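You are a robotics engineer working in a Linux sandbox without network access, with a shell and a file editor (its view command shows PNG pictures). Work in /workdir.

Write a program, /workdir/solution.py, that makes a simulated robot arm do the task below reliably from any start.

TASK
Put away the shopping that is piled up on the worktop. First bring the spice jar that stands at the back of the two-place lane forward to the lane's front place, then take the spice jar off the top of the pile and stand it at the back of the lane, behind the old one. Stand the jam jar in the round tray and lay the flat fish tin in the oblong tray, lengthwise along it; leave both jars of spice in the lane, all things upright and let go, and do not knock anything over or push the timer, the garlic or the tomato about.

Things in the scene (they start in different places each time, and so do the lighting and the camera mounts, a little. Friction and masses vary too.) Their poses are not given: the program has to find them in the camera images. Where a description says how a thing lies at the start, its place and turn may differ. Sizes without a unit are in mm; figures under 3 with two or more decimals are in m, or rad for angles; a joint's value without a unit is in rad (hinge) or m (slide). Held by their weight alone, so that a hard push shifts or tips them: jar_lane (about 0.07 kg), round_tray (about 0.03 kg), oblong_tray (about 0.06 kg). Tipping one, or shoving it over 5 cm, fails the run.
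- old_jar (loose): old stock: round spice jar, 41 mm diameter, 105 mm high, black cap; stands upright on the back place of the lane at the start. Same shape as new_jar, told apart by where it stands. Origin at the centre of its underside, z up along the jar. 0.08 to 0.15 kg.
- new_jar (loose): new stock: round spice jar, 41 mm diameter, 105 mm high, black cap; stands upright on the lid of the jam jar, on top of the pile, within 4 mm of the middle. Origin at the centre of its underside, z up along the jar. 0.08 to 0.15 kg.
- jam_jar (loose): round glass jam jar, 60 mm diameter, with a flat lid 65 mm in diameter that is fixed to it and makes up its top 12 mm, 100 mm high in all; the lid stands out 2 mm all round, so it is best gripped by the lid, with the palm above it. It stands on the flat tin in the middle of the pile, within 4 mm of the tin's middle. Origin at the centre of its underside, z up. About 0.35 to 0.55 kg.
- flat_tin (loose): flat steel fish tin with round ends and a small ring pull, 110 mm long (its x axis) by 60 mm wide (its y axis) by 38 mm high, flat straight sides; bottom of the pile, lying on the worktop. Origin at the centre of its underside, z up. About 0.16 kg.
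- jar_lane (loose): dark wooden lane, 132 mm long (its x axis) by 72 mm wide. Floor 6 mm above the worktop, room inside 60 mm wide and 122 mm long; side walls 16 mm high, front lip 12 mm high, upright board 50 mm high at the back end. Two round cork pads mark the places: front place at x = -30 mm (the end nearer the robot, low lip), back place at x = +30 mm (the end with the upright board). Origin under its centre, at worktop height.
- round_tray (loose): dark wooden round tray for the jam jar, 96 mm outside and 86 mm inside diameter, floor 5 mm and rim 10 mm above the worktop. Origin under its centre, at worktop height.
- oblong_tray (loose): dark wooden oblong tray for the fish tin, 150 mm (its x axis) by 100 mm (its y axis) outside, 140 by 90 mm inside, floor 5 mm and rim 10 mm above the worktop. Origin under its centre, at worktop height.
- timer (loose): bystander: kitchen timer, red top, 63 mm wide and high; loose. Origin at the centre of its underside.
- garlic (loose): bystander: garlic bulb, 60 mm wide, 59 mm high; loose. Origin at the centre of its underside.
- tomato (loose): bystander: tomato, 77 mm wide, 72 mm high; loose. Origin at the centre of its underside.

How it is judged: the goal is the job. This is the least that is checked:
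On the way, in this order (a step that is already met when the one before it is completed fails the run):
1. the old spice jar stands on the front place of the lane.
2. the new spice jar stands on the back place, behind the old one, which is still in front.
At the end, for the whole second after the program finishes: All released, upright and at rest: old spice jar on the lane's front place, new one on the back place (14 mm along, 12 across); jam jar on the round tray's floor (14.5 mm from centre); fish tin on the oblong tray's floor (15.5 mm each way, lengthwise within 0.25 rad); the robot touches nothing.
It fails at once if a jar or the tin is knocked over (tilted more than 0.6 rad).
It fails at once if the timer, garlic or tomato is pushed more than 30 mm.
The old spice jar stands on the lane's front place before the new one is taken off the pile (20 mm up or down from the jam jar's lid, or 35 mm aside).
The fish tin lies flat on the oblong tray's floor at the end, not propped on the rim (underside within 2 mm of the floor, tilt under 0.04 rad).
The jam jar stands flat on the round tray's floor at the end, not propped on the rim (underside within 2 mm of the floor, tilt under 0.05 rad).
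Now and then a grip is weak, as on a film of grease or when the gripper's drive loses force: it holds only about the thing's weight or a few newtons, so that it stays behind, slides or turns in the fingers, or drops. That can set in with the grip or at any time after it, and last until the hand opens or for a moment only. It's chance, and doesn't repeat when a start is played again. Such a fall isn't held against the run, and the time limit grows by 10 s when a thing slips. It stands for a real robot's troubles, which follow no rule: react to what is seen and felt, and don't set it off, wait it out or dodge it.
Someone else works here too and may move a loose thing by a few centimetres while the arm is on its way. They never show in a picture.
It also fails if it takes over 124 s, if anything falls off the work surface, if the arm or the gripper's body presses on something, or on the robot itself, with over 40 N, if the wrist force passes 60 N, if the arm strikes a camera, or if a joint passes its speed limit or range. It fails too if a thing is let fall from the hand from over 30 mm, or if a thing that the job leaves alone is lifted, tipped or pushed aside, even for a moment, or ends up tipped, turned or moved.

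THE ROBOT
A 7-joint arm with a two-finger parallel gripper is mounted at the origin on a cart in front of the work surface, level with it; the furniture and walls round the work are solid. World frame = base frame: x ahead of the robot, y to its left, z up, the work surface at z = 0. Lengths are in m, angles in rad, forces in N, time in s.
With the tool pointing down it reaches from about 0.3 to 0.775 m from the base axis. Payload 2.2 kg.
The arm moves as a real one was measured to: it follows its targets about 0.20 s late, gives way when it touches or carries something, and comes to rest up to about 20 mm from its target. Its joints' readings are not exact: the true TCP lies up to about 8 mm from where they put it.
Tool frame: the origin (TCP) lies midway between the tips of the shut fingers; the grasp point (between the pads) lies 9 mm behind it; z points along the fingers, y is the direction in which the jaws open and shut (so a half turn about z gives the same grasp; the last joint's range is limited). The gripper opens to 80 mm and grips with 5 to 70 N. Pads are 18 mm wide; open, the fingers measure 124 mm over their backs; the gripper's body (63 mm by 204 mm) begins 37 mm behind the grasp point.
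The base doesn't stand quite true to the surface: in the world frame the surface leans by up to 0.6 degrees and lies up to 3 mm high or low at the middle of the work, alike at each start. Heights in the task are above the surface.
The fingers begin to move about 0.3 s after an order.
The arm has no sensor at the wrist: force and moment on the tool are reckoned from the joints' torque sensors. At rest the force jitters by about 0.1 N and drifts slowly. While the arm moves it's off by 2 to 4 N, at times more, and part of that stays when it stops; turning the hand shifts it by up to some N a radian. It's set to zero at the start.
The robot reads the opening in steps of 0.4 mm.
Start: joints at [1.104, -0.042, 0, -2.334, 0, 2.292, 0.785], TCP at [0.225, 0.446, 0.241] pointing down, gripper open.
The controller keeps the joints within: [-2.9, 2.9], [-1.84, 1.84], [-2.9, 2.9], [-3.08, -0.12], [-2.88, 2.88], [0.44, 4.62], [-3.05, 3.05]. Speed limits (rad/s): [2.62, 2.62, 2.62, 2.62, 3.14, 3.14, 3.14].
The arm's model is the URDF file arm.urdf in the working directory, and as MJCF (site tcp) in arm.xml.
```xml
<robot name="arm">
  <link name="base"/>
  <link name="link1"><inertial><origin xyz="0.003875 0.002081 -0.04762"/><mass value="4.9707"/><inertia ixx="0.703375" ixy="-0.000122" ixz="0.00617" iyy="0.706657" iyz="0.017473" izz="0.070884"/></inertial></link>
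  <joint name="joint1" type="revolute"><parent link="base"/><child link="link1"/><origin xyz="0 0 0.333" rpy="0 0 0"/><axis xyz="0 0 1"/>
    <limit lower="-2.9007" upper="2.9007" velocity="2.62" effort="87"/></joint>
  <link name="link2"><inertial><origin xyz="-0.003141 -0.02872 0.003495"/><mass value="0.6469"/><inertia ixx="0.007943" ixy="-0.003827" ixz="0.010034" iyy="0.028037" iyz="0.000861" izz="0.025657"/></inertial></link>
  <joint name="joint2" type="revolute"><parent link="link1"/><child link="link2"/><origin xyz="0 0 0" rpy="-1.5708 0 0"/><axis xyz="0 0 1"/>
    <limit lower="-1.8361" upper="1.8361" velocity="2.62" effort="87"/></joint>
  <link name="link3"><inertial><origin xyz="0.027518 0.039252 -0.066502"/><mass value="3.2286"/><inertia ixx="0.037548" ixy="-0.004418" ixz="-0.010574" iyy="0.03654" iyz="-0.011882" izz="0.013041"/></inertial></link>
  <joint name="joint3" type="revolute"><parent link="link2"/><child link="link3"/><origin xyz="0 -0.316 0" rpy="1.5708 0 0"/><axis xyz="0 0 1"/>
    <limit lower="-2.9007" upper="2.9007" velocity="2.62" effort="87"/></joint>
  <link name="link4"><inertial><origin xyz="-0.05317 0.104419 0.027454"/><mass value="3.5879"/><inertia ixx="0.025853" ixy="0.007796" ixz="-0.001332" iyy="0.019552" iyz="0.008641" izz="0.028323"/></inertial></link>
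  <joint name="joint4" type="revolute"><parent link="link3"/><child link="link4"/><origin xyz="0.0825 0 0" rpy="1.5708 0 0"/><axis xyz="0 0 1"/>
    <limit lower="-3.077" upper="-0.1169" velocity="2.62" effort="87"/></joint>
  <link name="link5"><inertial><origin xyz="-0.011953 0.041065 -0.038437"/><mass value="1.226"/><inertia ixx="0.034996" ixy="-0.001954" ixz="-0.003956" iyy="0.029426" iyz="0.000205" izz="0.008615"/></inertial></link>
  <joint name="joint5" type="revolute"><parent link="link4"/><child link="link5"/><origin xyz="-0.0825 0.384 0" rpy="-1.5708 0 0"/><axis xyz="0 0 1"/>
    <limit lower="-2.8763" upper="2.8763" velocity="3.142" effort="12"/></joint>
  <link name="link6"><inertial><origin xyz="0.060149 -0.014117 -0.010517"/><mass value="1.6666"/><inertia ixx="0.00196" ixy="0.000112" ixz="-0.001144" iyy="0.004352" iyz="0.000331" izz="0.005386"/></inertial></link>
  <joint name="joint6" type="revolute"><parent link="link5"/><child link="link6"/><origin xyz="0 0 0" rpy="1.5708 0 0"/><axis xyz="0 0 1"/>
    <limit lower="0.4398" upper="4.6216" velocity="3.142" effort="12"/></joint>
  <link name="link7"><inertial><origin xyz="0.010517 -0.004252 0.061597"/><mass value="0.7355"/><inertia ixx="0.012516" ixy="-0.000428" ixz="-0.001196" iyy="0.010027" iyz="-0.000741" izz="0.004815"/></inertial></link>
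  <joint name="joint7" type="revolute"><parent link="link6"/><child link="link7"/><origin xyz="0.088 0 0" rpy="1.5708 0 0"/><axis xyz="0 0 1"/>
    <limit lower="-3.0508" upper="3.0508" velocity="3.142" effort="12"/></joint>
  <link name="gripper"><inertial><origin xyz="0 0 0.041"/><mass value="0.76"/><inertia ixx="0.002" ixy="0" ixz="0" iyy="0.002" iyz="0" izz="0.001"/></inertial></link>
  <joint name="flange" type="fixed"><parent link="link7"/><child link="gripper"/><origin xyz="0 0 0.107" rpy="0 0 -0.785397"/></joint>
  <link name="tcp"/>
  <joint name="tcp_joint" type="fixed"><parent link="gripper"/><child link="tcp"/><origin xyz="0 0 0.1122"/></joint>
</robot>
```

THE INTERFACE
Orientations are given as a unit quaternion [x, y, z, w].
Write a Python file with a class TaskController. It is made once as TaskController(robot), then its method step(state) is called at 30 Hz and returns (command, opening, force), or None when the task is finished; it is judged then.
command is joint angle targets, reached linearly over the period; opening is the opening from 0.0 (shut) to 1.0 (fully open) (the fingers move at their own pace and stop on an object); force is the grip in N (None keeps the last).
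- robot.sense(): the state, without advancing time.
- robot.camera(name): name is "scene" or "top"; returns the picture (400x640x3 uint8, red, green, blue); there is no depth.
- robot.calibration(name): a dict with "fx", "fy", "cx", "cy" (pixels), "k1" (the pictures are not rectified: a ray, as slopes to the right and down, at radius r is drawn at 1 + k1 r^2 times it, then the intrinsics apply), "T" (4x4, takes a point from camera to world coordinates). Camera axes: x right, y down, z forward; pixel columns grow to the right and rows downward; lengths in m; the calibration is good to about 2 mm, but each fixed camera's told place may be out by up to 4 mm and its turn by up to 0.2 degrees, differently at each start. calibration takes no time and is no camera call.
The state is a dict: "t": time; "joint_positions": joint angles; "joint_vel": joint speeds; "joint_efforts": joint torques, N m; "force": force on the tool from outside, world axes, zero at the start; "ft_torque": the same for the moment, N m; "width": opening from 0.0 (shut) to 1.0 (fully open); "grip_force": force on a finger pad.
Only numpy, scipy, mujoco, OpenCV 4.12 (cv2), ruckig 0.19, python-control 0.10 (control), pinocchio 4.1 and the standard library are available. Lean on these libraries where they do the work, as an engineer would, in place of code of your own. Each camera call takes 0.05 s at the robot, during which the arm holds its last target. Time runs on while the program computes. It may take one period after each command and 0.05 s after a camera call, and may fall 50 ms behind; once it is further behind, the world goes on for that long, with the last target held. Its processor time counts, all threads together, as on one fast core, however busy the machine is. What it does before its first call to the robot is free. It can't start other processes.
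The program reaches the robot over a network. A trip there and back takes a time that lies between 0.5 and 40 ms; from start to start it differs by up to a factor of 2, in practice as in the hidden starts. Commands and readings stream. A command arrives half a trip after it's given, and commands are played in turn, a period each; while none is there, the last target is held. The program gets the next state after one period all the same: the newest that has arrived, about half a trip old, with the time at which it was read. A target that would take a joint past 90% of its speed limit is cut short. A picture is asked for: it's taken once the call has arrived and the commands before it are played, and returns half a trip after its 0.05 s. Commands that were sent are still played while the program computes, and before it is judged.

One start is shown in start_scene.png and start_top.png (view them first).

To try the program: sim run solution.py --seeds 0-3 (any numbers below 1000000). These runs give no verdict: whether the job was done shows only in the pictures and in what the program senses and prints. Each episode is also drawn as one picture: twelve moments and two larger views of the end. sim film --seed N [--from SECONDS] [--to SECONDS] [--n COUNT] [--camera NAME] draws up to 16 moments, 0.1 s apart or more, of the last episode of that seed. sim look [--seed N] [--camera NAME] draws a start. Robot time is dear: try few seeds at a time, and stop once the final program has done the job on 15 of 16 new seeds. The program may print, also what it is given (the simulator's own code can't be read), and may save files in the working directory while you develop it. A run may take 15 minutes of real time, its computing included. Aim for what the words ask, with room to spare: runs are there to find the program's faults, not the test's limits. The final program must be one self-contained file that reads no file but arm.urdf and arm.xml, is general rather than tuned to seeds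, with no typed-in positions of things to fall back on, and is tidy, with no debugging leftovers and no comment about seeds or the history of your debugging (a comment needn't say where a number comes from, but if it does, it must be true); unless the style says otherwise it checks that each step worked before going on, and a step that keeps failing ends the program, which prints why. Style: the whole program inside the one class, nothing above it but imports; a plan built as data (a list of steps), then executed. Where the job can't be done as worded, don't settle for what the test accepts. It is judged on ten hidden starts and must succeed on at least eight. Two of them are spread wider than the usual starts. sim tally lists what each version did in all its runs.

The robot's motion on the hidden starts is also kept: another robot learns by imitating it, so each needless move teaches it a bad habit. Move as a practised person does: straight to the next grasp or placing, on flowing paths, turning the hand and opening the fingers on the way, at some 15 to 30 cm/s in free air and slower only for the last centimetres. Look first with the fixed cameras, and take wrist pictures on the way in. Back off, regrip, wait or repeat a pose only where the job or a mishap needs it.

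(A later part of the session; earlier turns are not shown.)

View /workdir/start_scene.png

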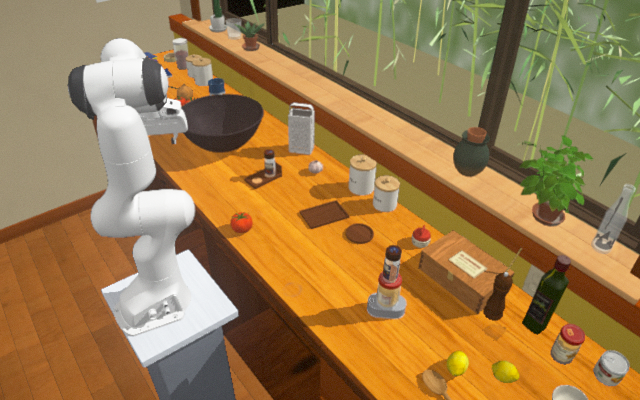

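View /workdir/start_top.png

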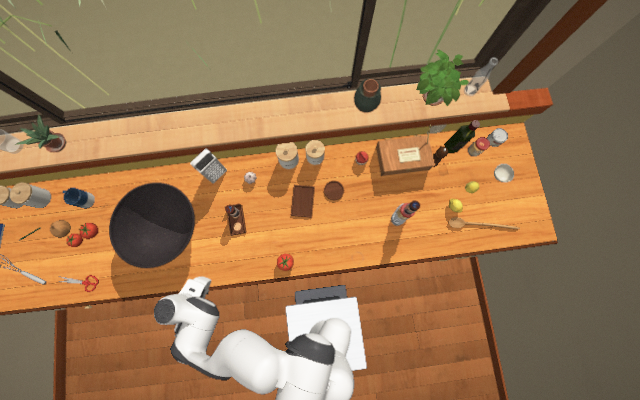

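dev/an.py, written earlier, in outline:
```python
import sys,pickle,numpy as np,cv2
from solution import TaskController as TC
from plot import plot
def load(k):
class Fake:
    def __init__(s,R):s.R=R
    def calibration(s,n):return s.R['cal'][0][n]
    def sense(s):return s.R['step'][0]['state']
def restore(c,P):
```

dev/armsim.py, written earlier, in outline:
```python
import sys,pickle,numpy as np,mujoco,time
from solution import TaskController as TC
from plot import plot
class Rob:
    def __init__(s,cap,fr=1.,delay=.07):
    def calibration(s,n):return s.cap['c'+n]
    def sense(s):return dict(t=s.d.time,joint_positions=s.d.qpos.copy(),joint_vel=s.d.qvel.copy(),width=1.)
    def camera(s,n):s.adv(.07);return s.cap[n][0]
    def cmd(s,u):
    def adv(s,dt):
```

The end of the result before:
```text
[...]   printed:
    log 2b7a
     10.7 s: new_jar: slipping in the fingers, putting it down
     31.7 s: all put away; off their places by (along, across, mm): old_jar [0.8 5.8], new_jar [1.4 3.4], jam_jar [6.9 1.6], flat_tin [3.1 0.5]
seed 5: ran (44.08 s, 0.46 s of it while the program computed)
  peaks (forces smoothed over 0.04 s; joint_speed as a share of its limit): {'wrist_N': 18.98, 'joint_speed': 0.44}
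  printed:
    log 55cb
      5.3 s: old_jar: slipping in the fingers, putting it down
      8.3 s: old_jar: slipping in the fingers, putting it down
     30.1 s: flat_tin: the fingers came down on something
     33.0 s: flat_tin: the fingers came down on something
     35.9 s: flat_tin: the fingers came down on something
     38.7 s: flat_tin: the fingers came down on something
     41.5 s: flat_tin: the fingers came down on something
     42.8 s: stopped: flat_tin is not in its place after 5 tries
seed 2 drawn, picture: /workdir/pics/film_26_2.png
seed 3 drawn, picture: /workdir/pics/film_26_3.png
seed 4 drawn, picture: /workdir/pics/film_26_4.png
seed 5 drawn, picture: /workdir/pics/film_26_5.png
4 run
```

```bash
cd /workdir; python dev/an.py 55cb ni 2 34 | awk '$1<12 || $1>26'; python dev/an.py 55cb p 0 34
```

View /workdir/data/z.png

View /workdir/data/y.png

```text
2.03 score jar_lane 0.94 263 [ 494.7 -202.     0. ] -0.15
2.07 score old_jar 0.76 102 [ 523.3 -204.     6. ] -0.10
2.88 score jar_lane 0.94 253 [ 494.7 -202.     0. ] -0.15
2.92 score old_jar 0.77 102 [ 523.3 -204.1    6. ] -0.10
3.55 score jar_lane 0.91 147 [ 495.1 -201.9    0. ] -0.14
3.58 score old_jar 0.84 67 [ 522.4 -204.7    6. ] -0.10
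6.84 score jar_lane 0.93 132 [ 495.3 -202.1    0. ] -0.15
6.88 score old_jar 0.81 44 [ 521.5 -202.1    6. ] -0.15
9.57 score jar_lane 0.93 133 [ 495.2 -202.1    0. ] -0.15
9.61 score old_jar 0.78 47 [ 522.  -198.8    6. ] -0.15
11.44 score old_jar 0.77 56 [ 528.  -199.2   25.4] -0.15
11.44 hold old_jar 1.7 [  3.9   0.4 -69.3] -0.042
27.34 score flat_tin 0.93 149 [704.4 -56.5   0. ] 1.78
27.38 score oblong_tray 0.91 134 [571.  418.4   0. ] -0.19
27.41 score jar_lane 0.94 192 [ 494.5 -201.3    0. ] -0.15
27.44 score round_tray 0.88 57 [516.2  47.1   0. ] 0.00
27.48 score jam_jar 0.70 50 [518.5  47.9   5. ] -0.15
27.54 score jam_jar 0.72 50 [519.   47.6   5. ] -0.15
27.54 score old_jar 0.79 112 [ 465.  -198.1    6. ] -0.15
27.57 score new_jar 0.81 110 [ 525.  -208.4    6. ] -0.15
28.88 score flat_tin 0.92 86 [704.2 -56.3   0. ] 1.79
31.14 score flat_tin 0.92 72 [704.  -56.4   0. ] 1.79
31.18 score oblong_tray 0.90 107 [571.3 418.3   0. ] -0.19
31.21 score jar_lane 0.94 118 [ 495.1 -201.3    0. ] -0.14
31.24 score round_tray 0.90 57 [516.1  46.9   0. ] 0.00
31.27 score jam_jar 0.75 91 [518.8  47.    5. ] -0.15
31.31 score old_jar 0.86 86 [ 465.1 -197.9    6. ] -0.15
31.34 score new_jar 0.85 83 [ 524.8 -208.2    6. ] -0.15
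32.17 score flat_tin 0.92 78 [704.1 -56.4   0. ] 1.79
```

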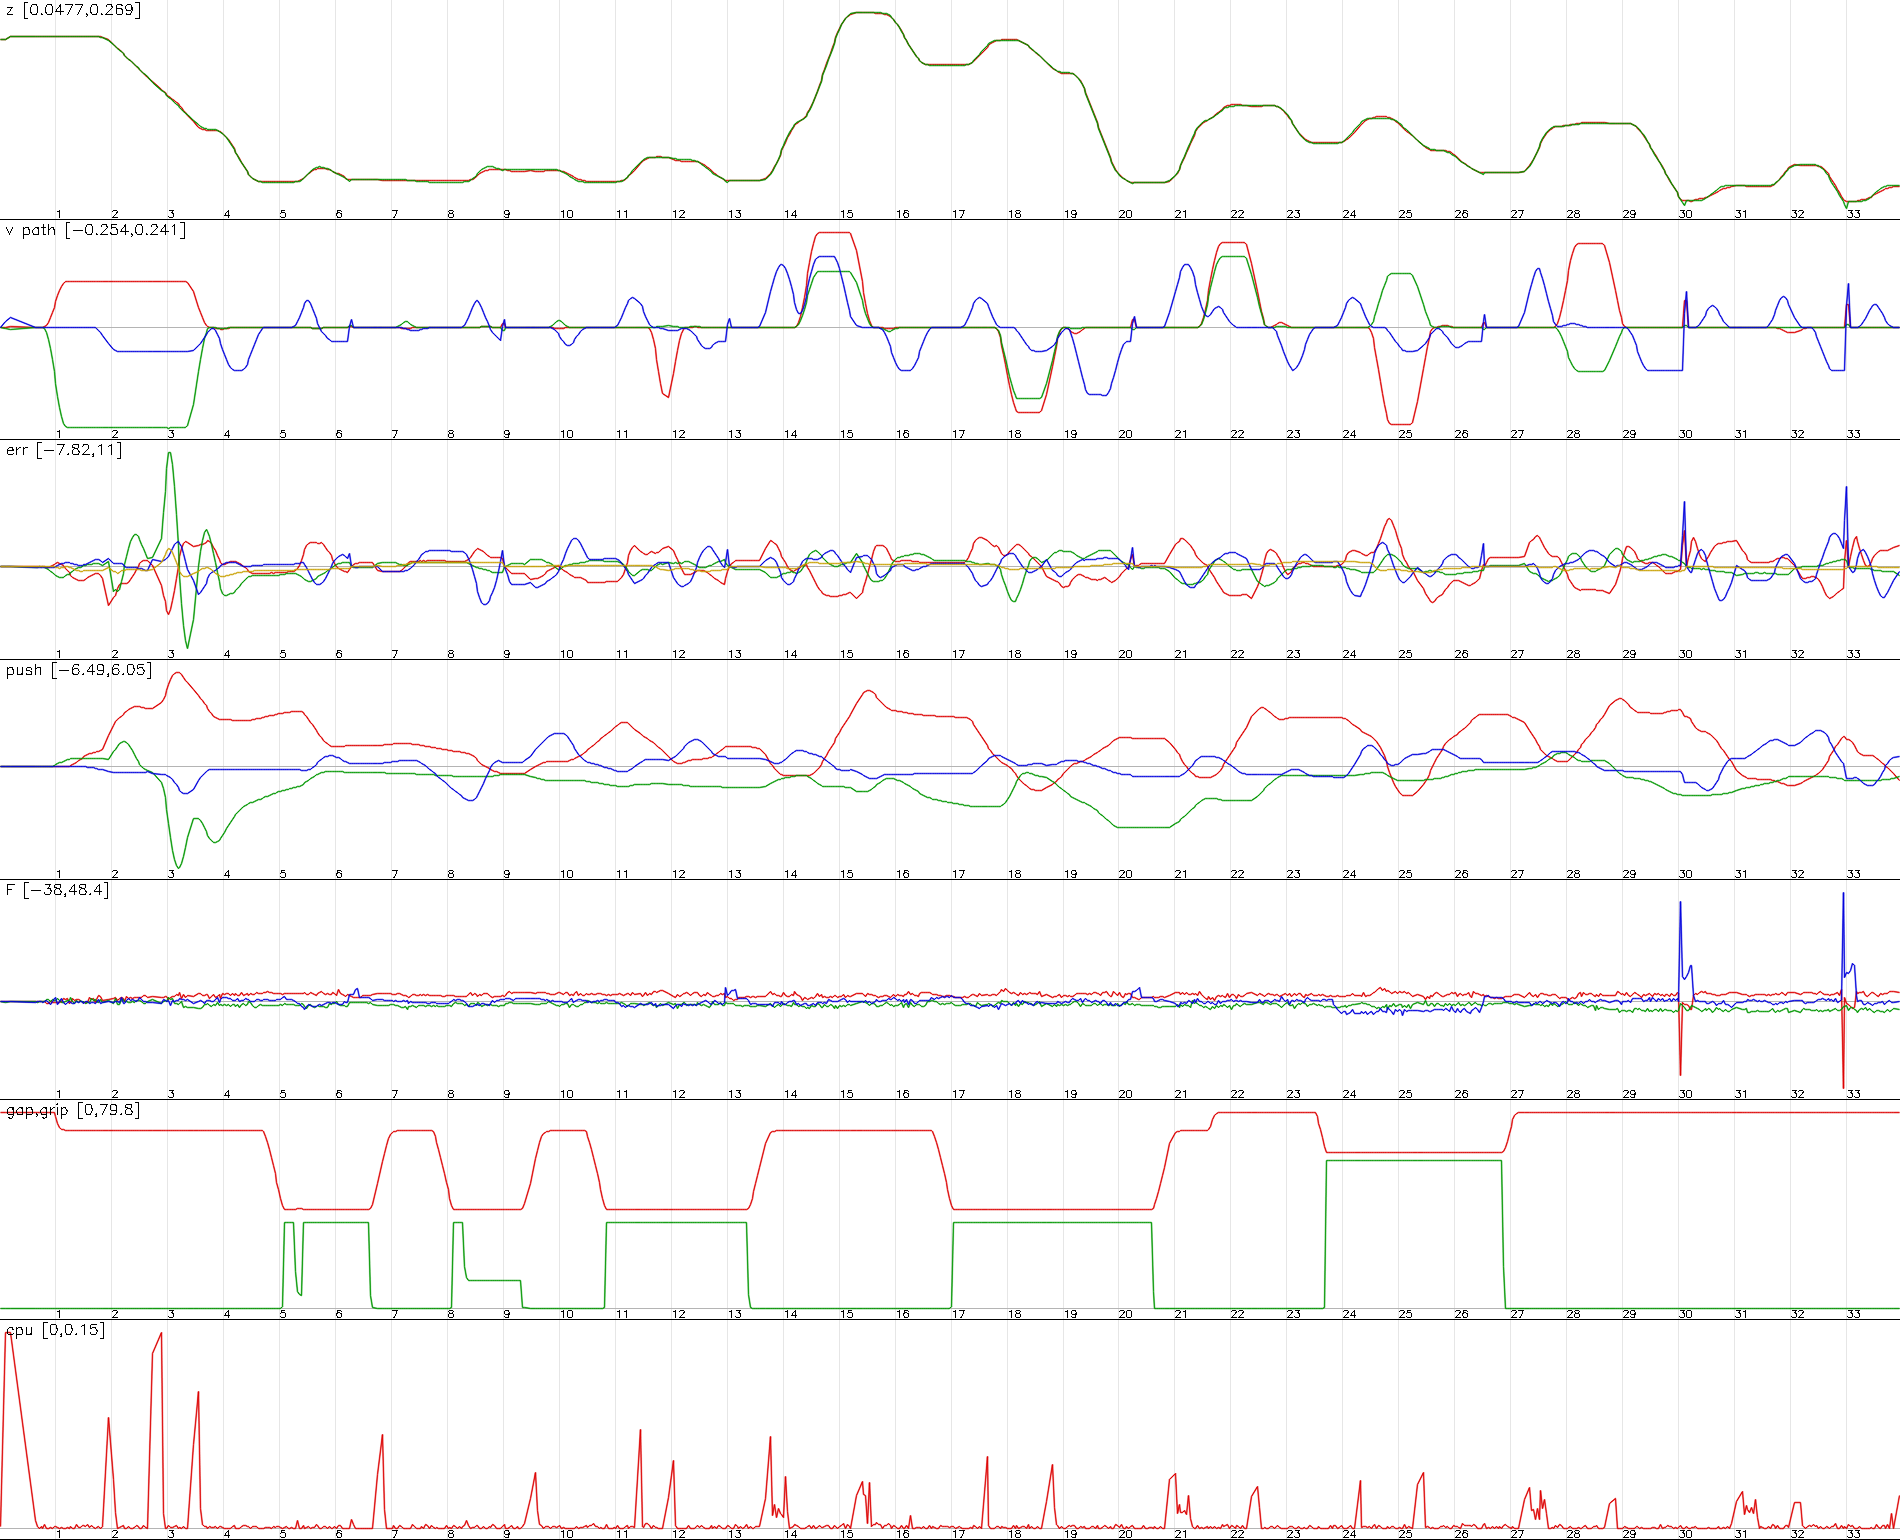

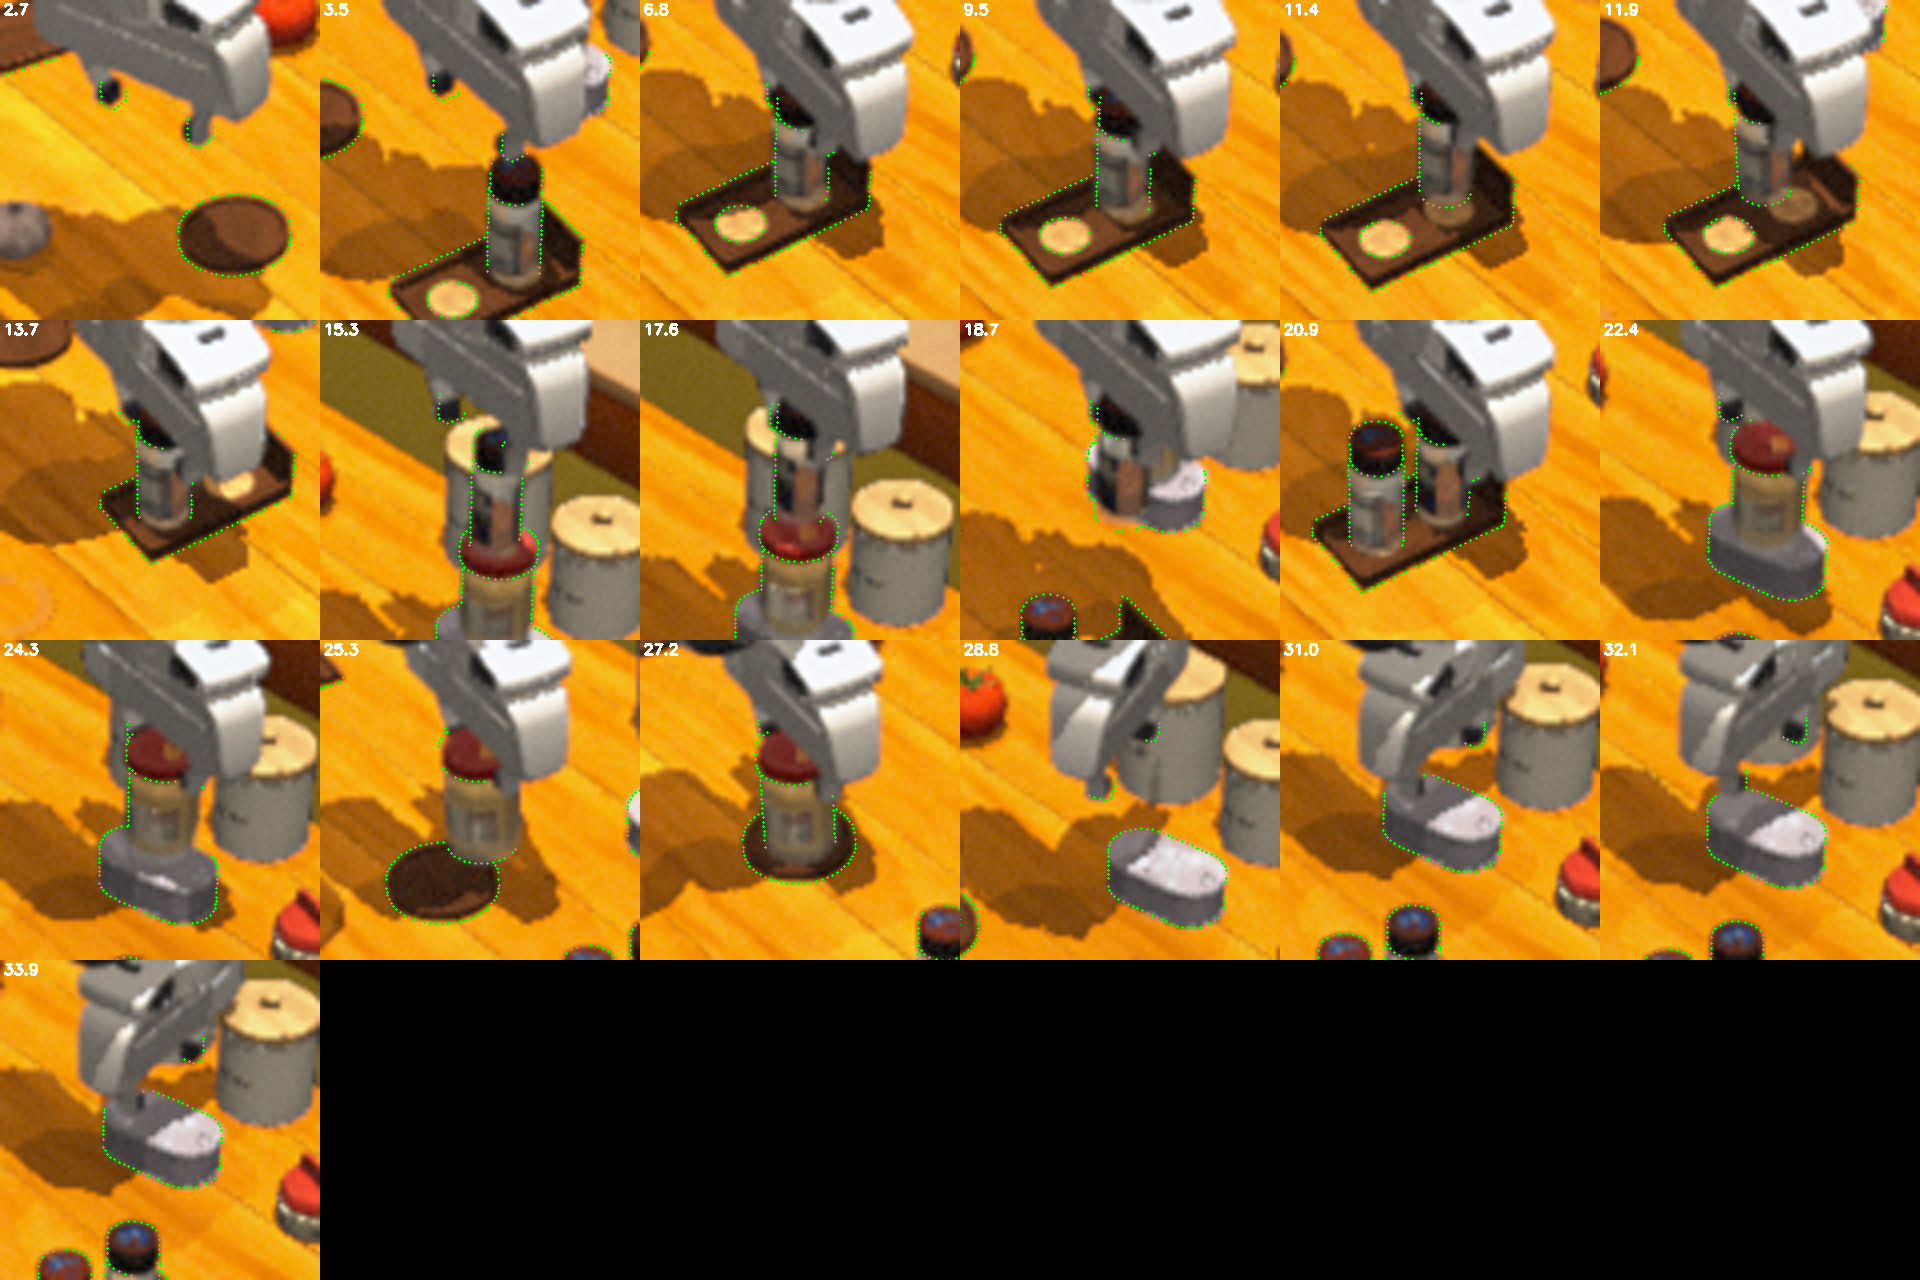

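```bash
cd /workdir; cat > dev/calib.py <<'E'
import sys;sys.path[:0]=['.','dev']
from an import *
import copy
ids=sys.argv[1:]
# joint fit: per-run arm errors, shared mark geometry
runs=[load(k) for k in ids]
G=np.zeros(8) # cap dx,dy,dz(link6 cap frame) ; finger dy, dz ; shutter ; cap swell ; finger swell
E=[];C=[]
for R in runs:
    c=TC(Fake(R));C.append(c);E.append(R['pic'][2]['arm_error'].copy())
E0=copy.deepcopy(E)
for i,R in enumerate(runs):E[i]=R['pic'][-1]['arm_error'].copy()
n=8+13*len(runs)
sd=np.r_[[.01,.01,.02,.003,.003,.03,1,1],np.tile([.003]*6+[.004]*7,len(runs))]
for it,reach in enumerate((2.5,2,1.5,1,1)):
    x=np.r_[G,np.concatenate([e-e0 for e,e0 in zip(E,E0)])];N=np.diag(sd**-2);g=-x*sd**-2;rep=[]
    for i,(R,c) in enumerate(zip(runs,C)):
        sl=slice(8+13*i,21+13*i)
        for P in R['pic'][2:]:
            rate=P['state']['joint_vel'];P=dict(P,arm_error=E[i],q=P['state']['joint_positions']-(TC.SHUTTER+G[5])*rate);v=restore(c,P);H=c._hand(v['q']);Jc=c._kinematics(v['q'])[1].copy();c._hand(v['q']);rows=[];ms=[];ws=[]
            if v['camera']=='top':
                D=c._base()@c._link(6)@c.WRIST_CAP_POSE@c._pose(G[:3]);outs=[(c._outline(v,c.WRIST_CAP,D,[]),0)]
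            else:
                oth=c._others(v,[]);del oth[len(v['arm'])-2:len(v['arm'])]
                outs=[(c._outline(v,c.FINGERTIP,H@c._pose((0,s*(v['opening']/2+.006+G[3]),G[4])),oth),s) for s in(-1,1)]
            for o,s in outs:
                m,w=c._edges(v,o,reach);r=np.zeros((len(m),n));S=o['slopes'];j=c._twist_rows(o['points'],S,H[:3,3])@Jc
                if s==0:j[:,6]=0;r[:,:3]=S@D[:3,:3];r[:,6]=1;m=m-G[6]
                else:r[:,3]=s*S@H[:3,1];r[:,4]=S@H[:3,2];r[:,7]=1;m=m-G[7]
                r[:,5]=-j@rate;r[:,sl]=np.c_[c._twist_rows(o['points'],S,c.middle),j]
                N+=r.T*w@r;g+=r.T@(w*m);rows.append(S);ms.append(m);ws.append(w)
            S=np.vstack(rows);m=np.concatenate(ms);w=np.concatenate(ws)
            rep.append((v['camera'],np.linalg.solve(S.T*w@S+np.eye(3)/.005**2,S.T@(w*m))*1e3,w.sum()))
        # grasps and releases
        St=R['step'];ev=[]
        for a,b in zip(St,St[1:]):
            if a['held']!=b['held']:ev.append(b)
        for a,b in zip(ev[::2],ev[1::2]):
            nm=a['held'];ta,tb=a['state']['t'],b['state']['t']
            if tb-ta<2 or min(s['state']['grip_force'] for s in St if ta<=s['state']['t']<=tb)<25:continue
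            before=[P for P in R['pic'] if P['state']['t']<ta][-1]['poses'][nm];later=[P for P in R['pic'] if P['state']['t']>tb and nm in P['poses']]
            if len(later)<5:continue
            after=later[min(7,len(later)-1)]['poses'][nm];c.arm_error=E[i];out=[]
            for s,p in((a,before),(b,after)):
                q=s['state']['joint_positions'];H=c._hand(q);Jc=c._kinematics(q)[1];l=np.linalg.solve(H,p)[:3,3];r=np.zeros((3,n));pts=np.tile(p[:3,3],(3,1))
                r[:,sl]=np.c_[c._twist_rows(pts,H[:3,:3].T,c.middle),c._twist_rows(pts,H[:3,:3].T,H[:3,3])@Jc];out.append((l,r))
            (la,ra),(lb,rb)=out
            r=np.array([rb[0]-ra[0],rb[1],rb[2]-ra[2]]);m=np.array([lb[0]-la[0],lb[1],lb[2]-la[2]]);w=np.array([.0015,.0005,.0007])**-2
            N+=r.T*w@r;g+=r.T@(w*m)
            if it in(0,4):print(ids[i],nm,la*1e3,lb*1e3)
    d=np.linalg.solve(N,g);G+=d[:8]
    for i in range(len(runs)):E[i]=E[i]+d[8+13*i:21+13*i]
    print('G',G*1e3,np.sqrt(np.diag(np.linalg.inv(N)))[:8]*1e3)
for cam in('top','scene'):
    a=np.array([r[1] for r in rep if r[0]==cam]);print(cam,a.mean(0),a.std(0),np.abs(a).max(0),np.mean([r[2] for r in rep if r[0]==cam]))
for e in E:print(e*1e3)
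E
OMP_NUM_THREADS=1 python dev/calib.py 0 cd02 e393 2b7a 55cb
python - <<'E'
import sys;sys.path[:0]=['/workdir','/workdir/dev']
from an import *
o=[]
for k in('55cb','cd02','e393'):
    R=load(k);c=TC(Fake(R));row=[]
    for P in([p for p in R['pic'] if p['camera']=='top'][i] for i in(1,-3)):
        restore(c,P);g=c._grid(.002,.0);im=c._sample(R['pic'][1]['picture'],c._project('top',g))
        for i,j in np.argwhere(c.clutter>0):cv2.circle(im,(j*5,i*5),1,(0,0,255) if c.clutter[i,j]>.1 else (0,255,0),-1)
        print(np.unique(c.clutter));row.append(cv2.resize(im[::-1,::-1],None,fx=1.5,fy=1.5))
    o.append(np.hstack(row))
cv2.imwrite('/workdir/data/y.png',np.vstack(o)[...,::-1])
E
```

View /workdir/data/y.png

```text
0 old_jar [  2.41  -1.49 -62.25] [  1.95  -0.14 -62.07]
0 new_jar [ -7.3   -0.88 -59.86] [ -3.64  -0.19 -61.41]
0 jam_jar [ -1.4    0.45 -74.24] [ -3.02   4.29 -75.28]
cd02 old_jar [ -0.56  -3.44 -68.52] [ -1.33  -0.26 -68.39]
cd02 new_jar [  1.95  -2.34 -70.18] [  2.07  -0.95 -71.65]
cd02 jam_jar [  2.37  -3.15 -81.89] [ -0.6    6.56 -82.62]
cd02 jam_jar [  1.17  -2.74 -84.17] [  0.6    3.74 -84.18]
e393 old_jar [  2.59  -2.76 -70.1 ] [  2.33  -2.33 -69.83]
e393 new_jar [  2.89  -0.24 -70.85] [  3.82  -2.29 -71.55]
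e393 jam_jar [  0.26  -2.25 -81.68] [  1.66   3.54 -80.92]
2b7a old_jar [ -0.01  -1.91 -64.07] [ -0.71  -5.02 -63.7 ]
2b7a new_jar [ -1.94  -3.96 -65.33] [ -0.54  -5.94 -66.85]
2b7a jam_jar [ -0.66  -4.03 -79.51] [ -1.51   2.84 -80.58]
55cb old_jar [  1.47  -5.9  -64.41] [  1.96  -0.67 -64.31]
55cb new_jar [ -0.88   0.1  -63.39] [ -0.26  -1.3  -62.72]
55cb jam_jar [ -3.08  -1.82 -76.86] [ -0.43   0.13 -76.96]
G [  -0.41   -1.42   -7.51    2.5     1.51    4.44 -194.01   -6.58] [ 0.51  0.33  1.42  0.16  1.28  0.28 11.23 39.66]
G [  -0.22   -1.54   -8.51    3.7     3.75    5.1  -183.03  101.24] [ 0.5   0.32  1.41  0.15  1.28  0.28 11.16 37.81]
G [   0.     -1.76   -8.93    4.07    4.7     5.27 -172.1   143.97] [ 0.51  0.33  1.43  0.15  1.29  0.29 11.54 42.63]
G [   0.     -2.04   -8.67    4.23    5.17    5.4  -151.15  105.99] [ 0.53  0.34  1.46  0.17  1.3   0.31 12.41 49.81]
0 old_jar [  3.95  -2.62 -66.92] [  3.41  -1.13 -66.81]
0 new_jar [ -6.57  -3.4  -65.42] [ -2.14  -1.3  -66.1 ]
0 jam_jar [ -0.46  -1.78 -79.66] [ -1.13   2.32 -79.87]
cd02 old_jar [  1.97  -4.93 -70.64] [  1.13  -1.28 -70.4 ]
cd02 new_jar [  3.96  -0.69 -71.42] [  4.64  -2.41 -73.73]
cd02 jam_jar [  4.17  -1.15 -83.17] [  1.51   3.39 -84.73]
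cd02 jam_jar [  3.35  -5.85 -86.24] [  2.75   0.63 -86.28]
e393 old_jar [  5.19  -2.32 -70.67] [  4.81  -1.51 -70.65]
e393 new_jar [  6.11   0.76 -70.37] [  6.39  -1.83 -72.13]
e393 jam_jar [  3.65  -0.14 -80.97] [  3.52   2.75 -82.26]
2b7a old_jar [  4.9    1.9  -66.91] [  3.87  -0.4  -66.66]
2b7a new_jar [  3.02  -2.39 -69.2 ] [  4.37  -2.09 -69.79]
2b7a jam_jar [  4.64  -1.54 -83.52] [  3.65   2.28 -84.71]
55cb old_jar [  1.08  -5.35 -66.49] [  1.53  -0.27 -66.57]
55cb new_jar [ -2.02   0.14 -64.03] [ -0.66  -0.73 -64.82]
55cb jam_jar [ -3.88  -1.13 -77.49] [ -1.46   0.76 -77.71]
G [   0.13   -2.15   -8.75    4.38    5.48    5.42 -149.3   106.85] [ 0.53  0.34  1.46  0.18  1.3   0.31 12.43 51.22]
top [ 0.13 -0.06 -0.24] [0.46 0.52 1.27] [1.82 2.2  3.92] 82.85515779270197
scene [0.02 0.12 0.15] [0.72 0.72 0.7 ] [2.28 1.99 2.34] 9.505791466897678
[ 2.81  2.81  2.46  2.18 -3.21  0.04  2.56  3.36  0.52 -3.62 14.99 -5.42 -0.93]
[ 3.54  2.59  3.95  4.12 -9.37 -1.87 -0.87  7.91  7.73 -3.88  7.6  -9.03  3.21]
[ 1.28 -2.18  3.36  2.11 -3.85  2.28  1.57  5.69  3.16 -3.12  9.73 -8.02  2.67]
[-0.55 -0.37  6.78 -0.16 -9.41  0.84  0.61  8.4   3.98 -7.84 11.97 -6.95  1.44]
[-1.62  0.49 -2.49  5.02  3.68 -0.25 -0.21 -0.56  4.52 -0.16 11.7  -2.84  2.66]
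[0.   0.05 0.1  0.11 0.15]
[0.   0.05 0.06 0.1  0.12 0.15]
[0.   0.05 0.07 0.11 0.12 0.15 0.15]
[0.   0.07 0.1  0.11 0.12 0.15]
[0.   0.05 0.07 0.11 0.12 0.14 0.15]
[0.   0.05 0.07 0.11 0.12 0.15]
```

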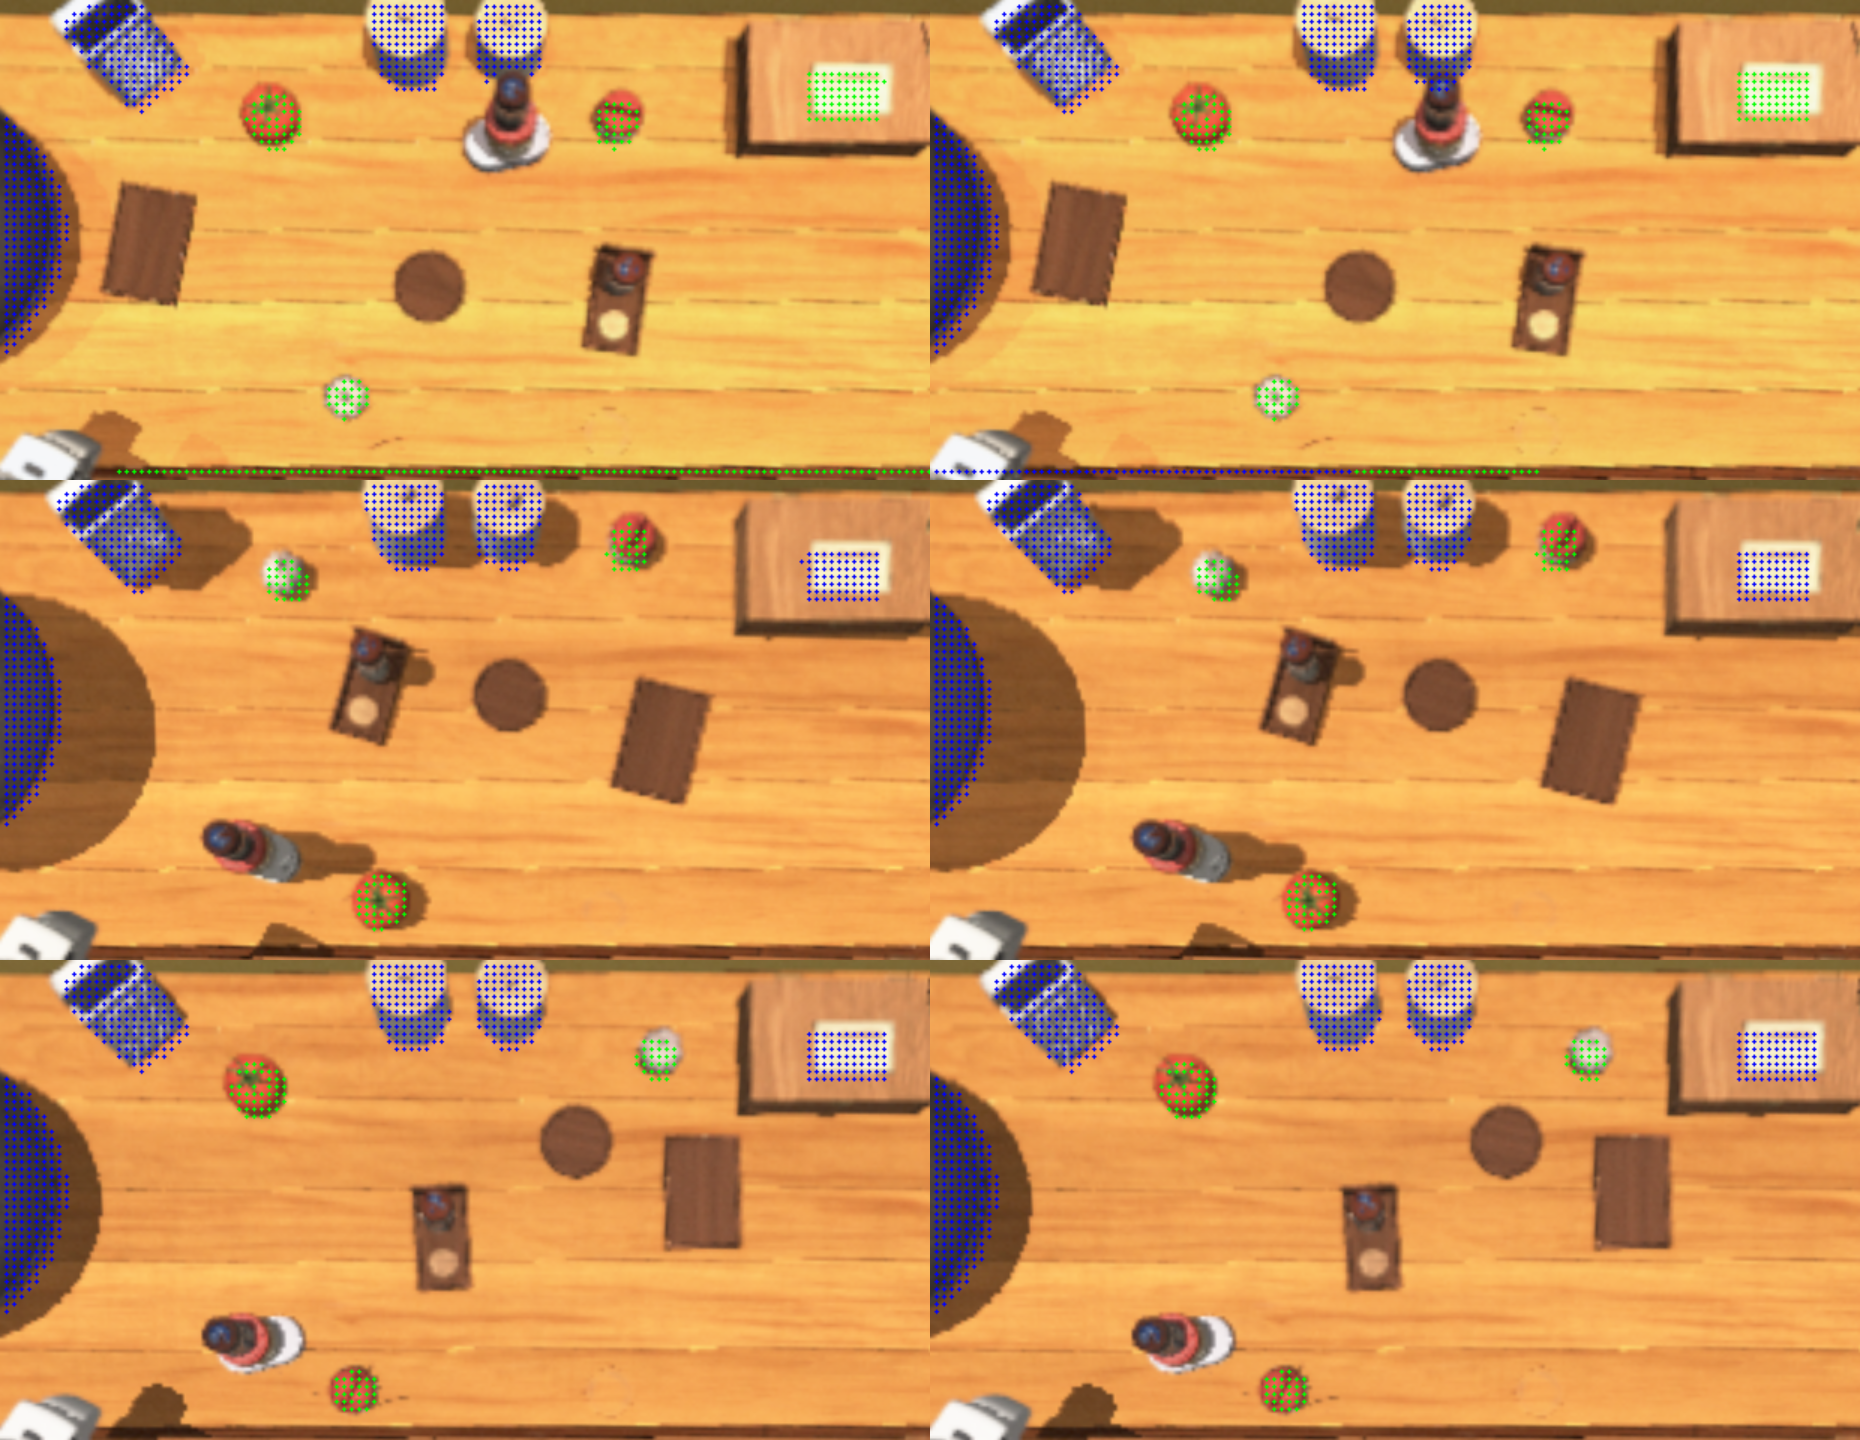

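```bash
cd /workdir; cat > dev/bias.py <<'E'
import sys;sys.path[:0]=['.','dev']
from an import *
from armsim import Rob
D={}
for k in range(16):
    d=pickle.load(open(f'data/cap{k}.pkl','rb'));c=TC(Rob(d));V=[c._view(n,d[n][0],d['s']['joint_positions'],.08) for n in c.CAMERAS];c._survey(V)
    for n,p in c.poses.items():
        D.setdefault(n,[]).append(np.concatenate([(c._fit([v],n,p,c._slide(n,.01))-p)[:2,3] for v in V])*1e3)
for n,a in D.items():print(n,np.mean(a,0),np.std(a,0))
for k in sys.argv[1:]:
    R=load(k);c=TC(Fake(R));print(k)
    ev=[b for a,b in zip(R['step'],R['step'][1:]) if a['held']!=b['held']]
    for b in ev:
        P=[P for P in R['pic'] if P['state']['t']<b['state']['t']][-1];c.arm_error=P['arm_error'];H=c._hand(b['state']['joint_positions']);H0=c._kinematics(b['state']['joint_positions'])[0]
        print('  ',round(b['state']['t'],1),b['held'],H[:3,3]*1e3,'corr',(H-H0)[:3,3]*1e3,'tilt',H[:2,2]*1e3,H0[:2,2]*1e3,'gap',round(b['state']['width']*80,1),None if P['in_hand'] is None else P['in_hand'][:3,3]*1e3)
E
OMP_NUM_THREADS=1 python dev/bias.py cd02 e393 2b7a; python dev/an.py e393 n 17 33 | grep -E "jam|round"; python dev/an.py e393 it 18 26
```

View /workdir/data/y.png

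```text
jam_jar [ 0.6   0.89 -0.15 -0.62] [0.34 0.52 0.29 0.31]
new_jar [-0.62 -1.    0.17  0.83] [0.37 0.68 0.27 0.31]
flat_tin [ 0.01  0.2   0.09 -0.84] [0.17 0.27 0.45 0.65]
oblong_tray [ 0.06 -0.03 -0.12  0.12] [0.23 0.23 0.29 0.24]
jar_lane [ 0.23  0.3  -0.26 -0.07] [0.19 0.48 0.23 0.24]
old_jar [-0.58 -0.67  1.73  0.32] [0.29 0.42 1.41 1.38]
round_tray [ 0.12  0.03 -0.07  0.02] [0.28 0.27 0.28 0.21]
cd02
   4.4 old_jar [648.74 119.85  77.76] corr [-3.42  1.19 -1.05] tilt [1.06 2.12] [-0.01  0.6 ] gap 40.1 None
   6.8 None [590.86 131.34  76.44] corr [-2.75  0.41 -2.09] tilt [-0.24 -0.28] [-2.93 -1.65] gap 40.1 [ -2.11   0.6  -66.11]
   10.6 new_jar [399.15 267.62 210.02] corr [-2.78 -0.4  -1.98] tilt [2.94 0.73] [-0.56 -2.87] gap 40.1 [ -3.04   0.71 -65.67]
   14.2 None [648.21 116.19  77.38] corr [-3.09  1.01 -4.57] tilt [-0.88 -1.89] [-5.22 -2.06] gap 40.1 [ -0.76   0.61 -65.26]
   17.9 jam_jar [398.67 273.34 121.37] corr [-2.27 -0.18 -2.17] tilt [3.43 0.74] [ 0.21 -1.43] gap 63.2 [  0.73   0.35 -66.21]
   21.4 None [632.39 -70.8   88.21] corr [-1.93  2.35 -4.31] tilt [-3.38 -3.68] [-5.45 -0.48] gap 63.2 [ -3.67   0.69 -75.23]
   24.3 jam_jar [636.14 -64.01  89.36] corr [-1.93  2.54 -4.77] tilt [ 2.43 -2.23] [0.54 1.91] gap 63.2 [ -2.38   0.4  -75.91]
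   26.7 None [632.06 -67.1   87.97] corr [-2.11  2.61 -6.15] tilt [-0.98 -1.41] [-3.87  3.94] gap 63.2 [ -3.3    0.37 -78.94]
   30.8 flat_tin [400.71 270.36  20.37] corr [-2.49  1.4  -4.26] tilt [3.01 3.76] [-0.63  4.72] gap 59.4 [ -3.16   0.41 -77.07]
   34.8 None [ 549.98 -262.17   26.38] corr [-2.26  4.46 -5.54] tilt [1.54 0.49] [-0.08  8.54] gap 59.4 [  1.08   1.96 -18.04]
e393
   4.4 old_jar [552.06  32.9   77.55] corr [-1.3  -2.44 -0.59] tilt [ 3.27 -1.87] [3.61 0.93] gap 40.1 None
   6.7 None [494.25  27.98  76.95] corr [-1.99 -1.77 -0.98] tilt [-1.93 -2.44] [-1.53  0.81] gap 40.1 [ -1.38   0.62 -69.06]
   10.6 new_jar [381.19 266.01 209.49] corr [-2.66 -3.9  -0.23] tilt [3.94 4.01] [1.81 5.92] gap 40.1 [ -0.5   0.6 -69. ]
   14.2 None [551.2   31.06  77.66] corr [-3.75 -0.71 -1.93] tilt [-2.67 -3.48] [-7.81  3.52] gap 40.1 [  4.09   0.74 -66.1 ]
   17.8 jam_jar [383.85 267.19 121.46] corr [-3.11 -3.58  1.39] tilt [4.38 4.  ] [0.01 8.01] gap 63.2 [  7.06   0.08 -68.17]
   21.7 None [ 645.47 -126.31   86.8 ] corr [-3.07  1.49 -2.61] tilt [-1.69 -1.92] [-5.82 10.85] gap 63.2 [ -1.26   0.85 -75.59]
   26.0 flat_tin [382.83 266.29  20.28] corr [-3.24 -1.32  1.79] tilt [2.83 3.77] [-1.53 10.72] gap 59.8 [ -1.74   0.21 -77.56]
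   30.3 None [ 592.91 -315.57   18.98] corr [-0.84  2.92 -5.25] tilt [1.89 0.98] [ 1.05 18.16] gap 59.4 [ -3.98  -0.55 -13.41]
2b7a
   4.3 old_jar [609.06 244.89  76.85] corr [-6.59  0.69  1.81] tilt [ 3.12 -1.3 ] [6.   2.62] gap 40.1 None
   6.6 None [548.11 260.7   76.02] corr [-7.3  -0.98  1.29] tilt [-0.24 -2.12] [2.53 1.43] gap 40.1 [  0.81  -0.02 -71.34]
   10.5 new_jar [534.25  71.31 210.25] corr [-6.85 -2.13  0.93] tilt [ 4.49 -4.35] [4.71 0.6 ] gap 40.1 [  0.19   0.27 -67.57]
   12.1 None [533.95  71.09 200.43] corr [-6.83 -2.13  0.94] tilt [ 2.52 -3.23] [2.74 1.66] gap 40.5 [  0.19   0.27 -67.57]
   14.0 new_jar [536.24  71.53 208.93] corr [-6.37 -1.04 -0.15] tilt [-2.23 -3.13] [-1.21  1.26] gap 40.1 [  0.87   0.   -71.16]
   17.1 None [607.89 241.3   77.58] corr [-6.04 -0.78 -0.28] tilt [0.29 0.61] [0.46 5.27] gap 40.1 [ -1.     0.02 -71.53]
   20.4 jam_jar [537.43  77.56 121.58] corr [-6.82 -1.36 -1.51] tilt [ 4.29 -0.24] [3.72 4.72] gap 63.2 [  0.14   0.34 -67.28]
   23.5 None [697.   -92.01  87.23] corr [-6.33  1.64 -4.27] tilt [-1.77 -2.21] [-0.94  6.97] gap 63.2 [ -4.4    0.59 -77.34]
   27.2 flat_tin [533.54  79.41  20.55] corr [-5.26  0.94 -5.5 ] tilt [3.93 0.31] [4.64 6.78] gap 59.4 [ -2.12   0.4  -77.07]
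   30.5 None [ 504.25 -321.96   24.47] corr [-4.35  2.16 -7.93] tilt [-1.15 -1.06] [2.08 8.23] gap 59.4 [  3.11  -0.02 -17.  ]
18.43 score jam_jar 0.80 50 [382.5 266.7  55.9] 0.05
18.43 hold jam_jar 0.8 [ -1.4   0.1 -81.4] 0.020
19.79 score jam_jar 0.82 74 [512.5  66.2 132.1] 0.05
19.79 hold jam_jar 0.1 [ -2.3   0.5 -77.7] 0.019
19.79 score round_tray 0.92 138 [ 642.2 -127.3    0. ] 0.00
20.52 score jam_jar 0.84 75 [ 624.3 -103.    93.7] 0.05
20.52 hold jam_jar 0.7 [ -1.3   0.8 -75.6] 0.001
20.52 score round_tray 0.86 77 [ 642.5 -126.2    0. ] 0.00
21.62 score jam_jar 0.78 72 [ 643.8 -126.1    8.7] 0.05
21.62 hold jam_jar 2.0 [ -1.7   0.2 -77.6] 0.022
21.62 score round_tray 0.81 57 [ 642.5 -126.6    0. ] 0.00
22.56 score round_tray 0.78 59 [ 643.5 -126.6    0. ] 0.00
22.59 score jam_jar 0.76 53 [ 649.  -122.1    5. ] 0.05
31.10 score round_tray 0.87 50 [ 642.4 -127.7    0. ] 0.00
31.13 score jam_jar 0.70 65 [ 648.6 -124.2    5. ] 0.05
31.20 score jam_jar 0.70 65 [ 648.6 -124.3    5. ] 0.05
```

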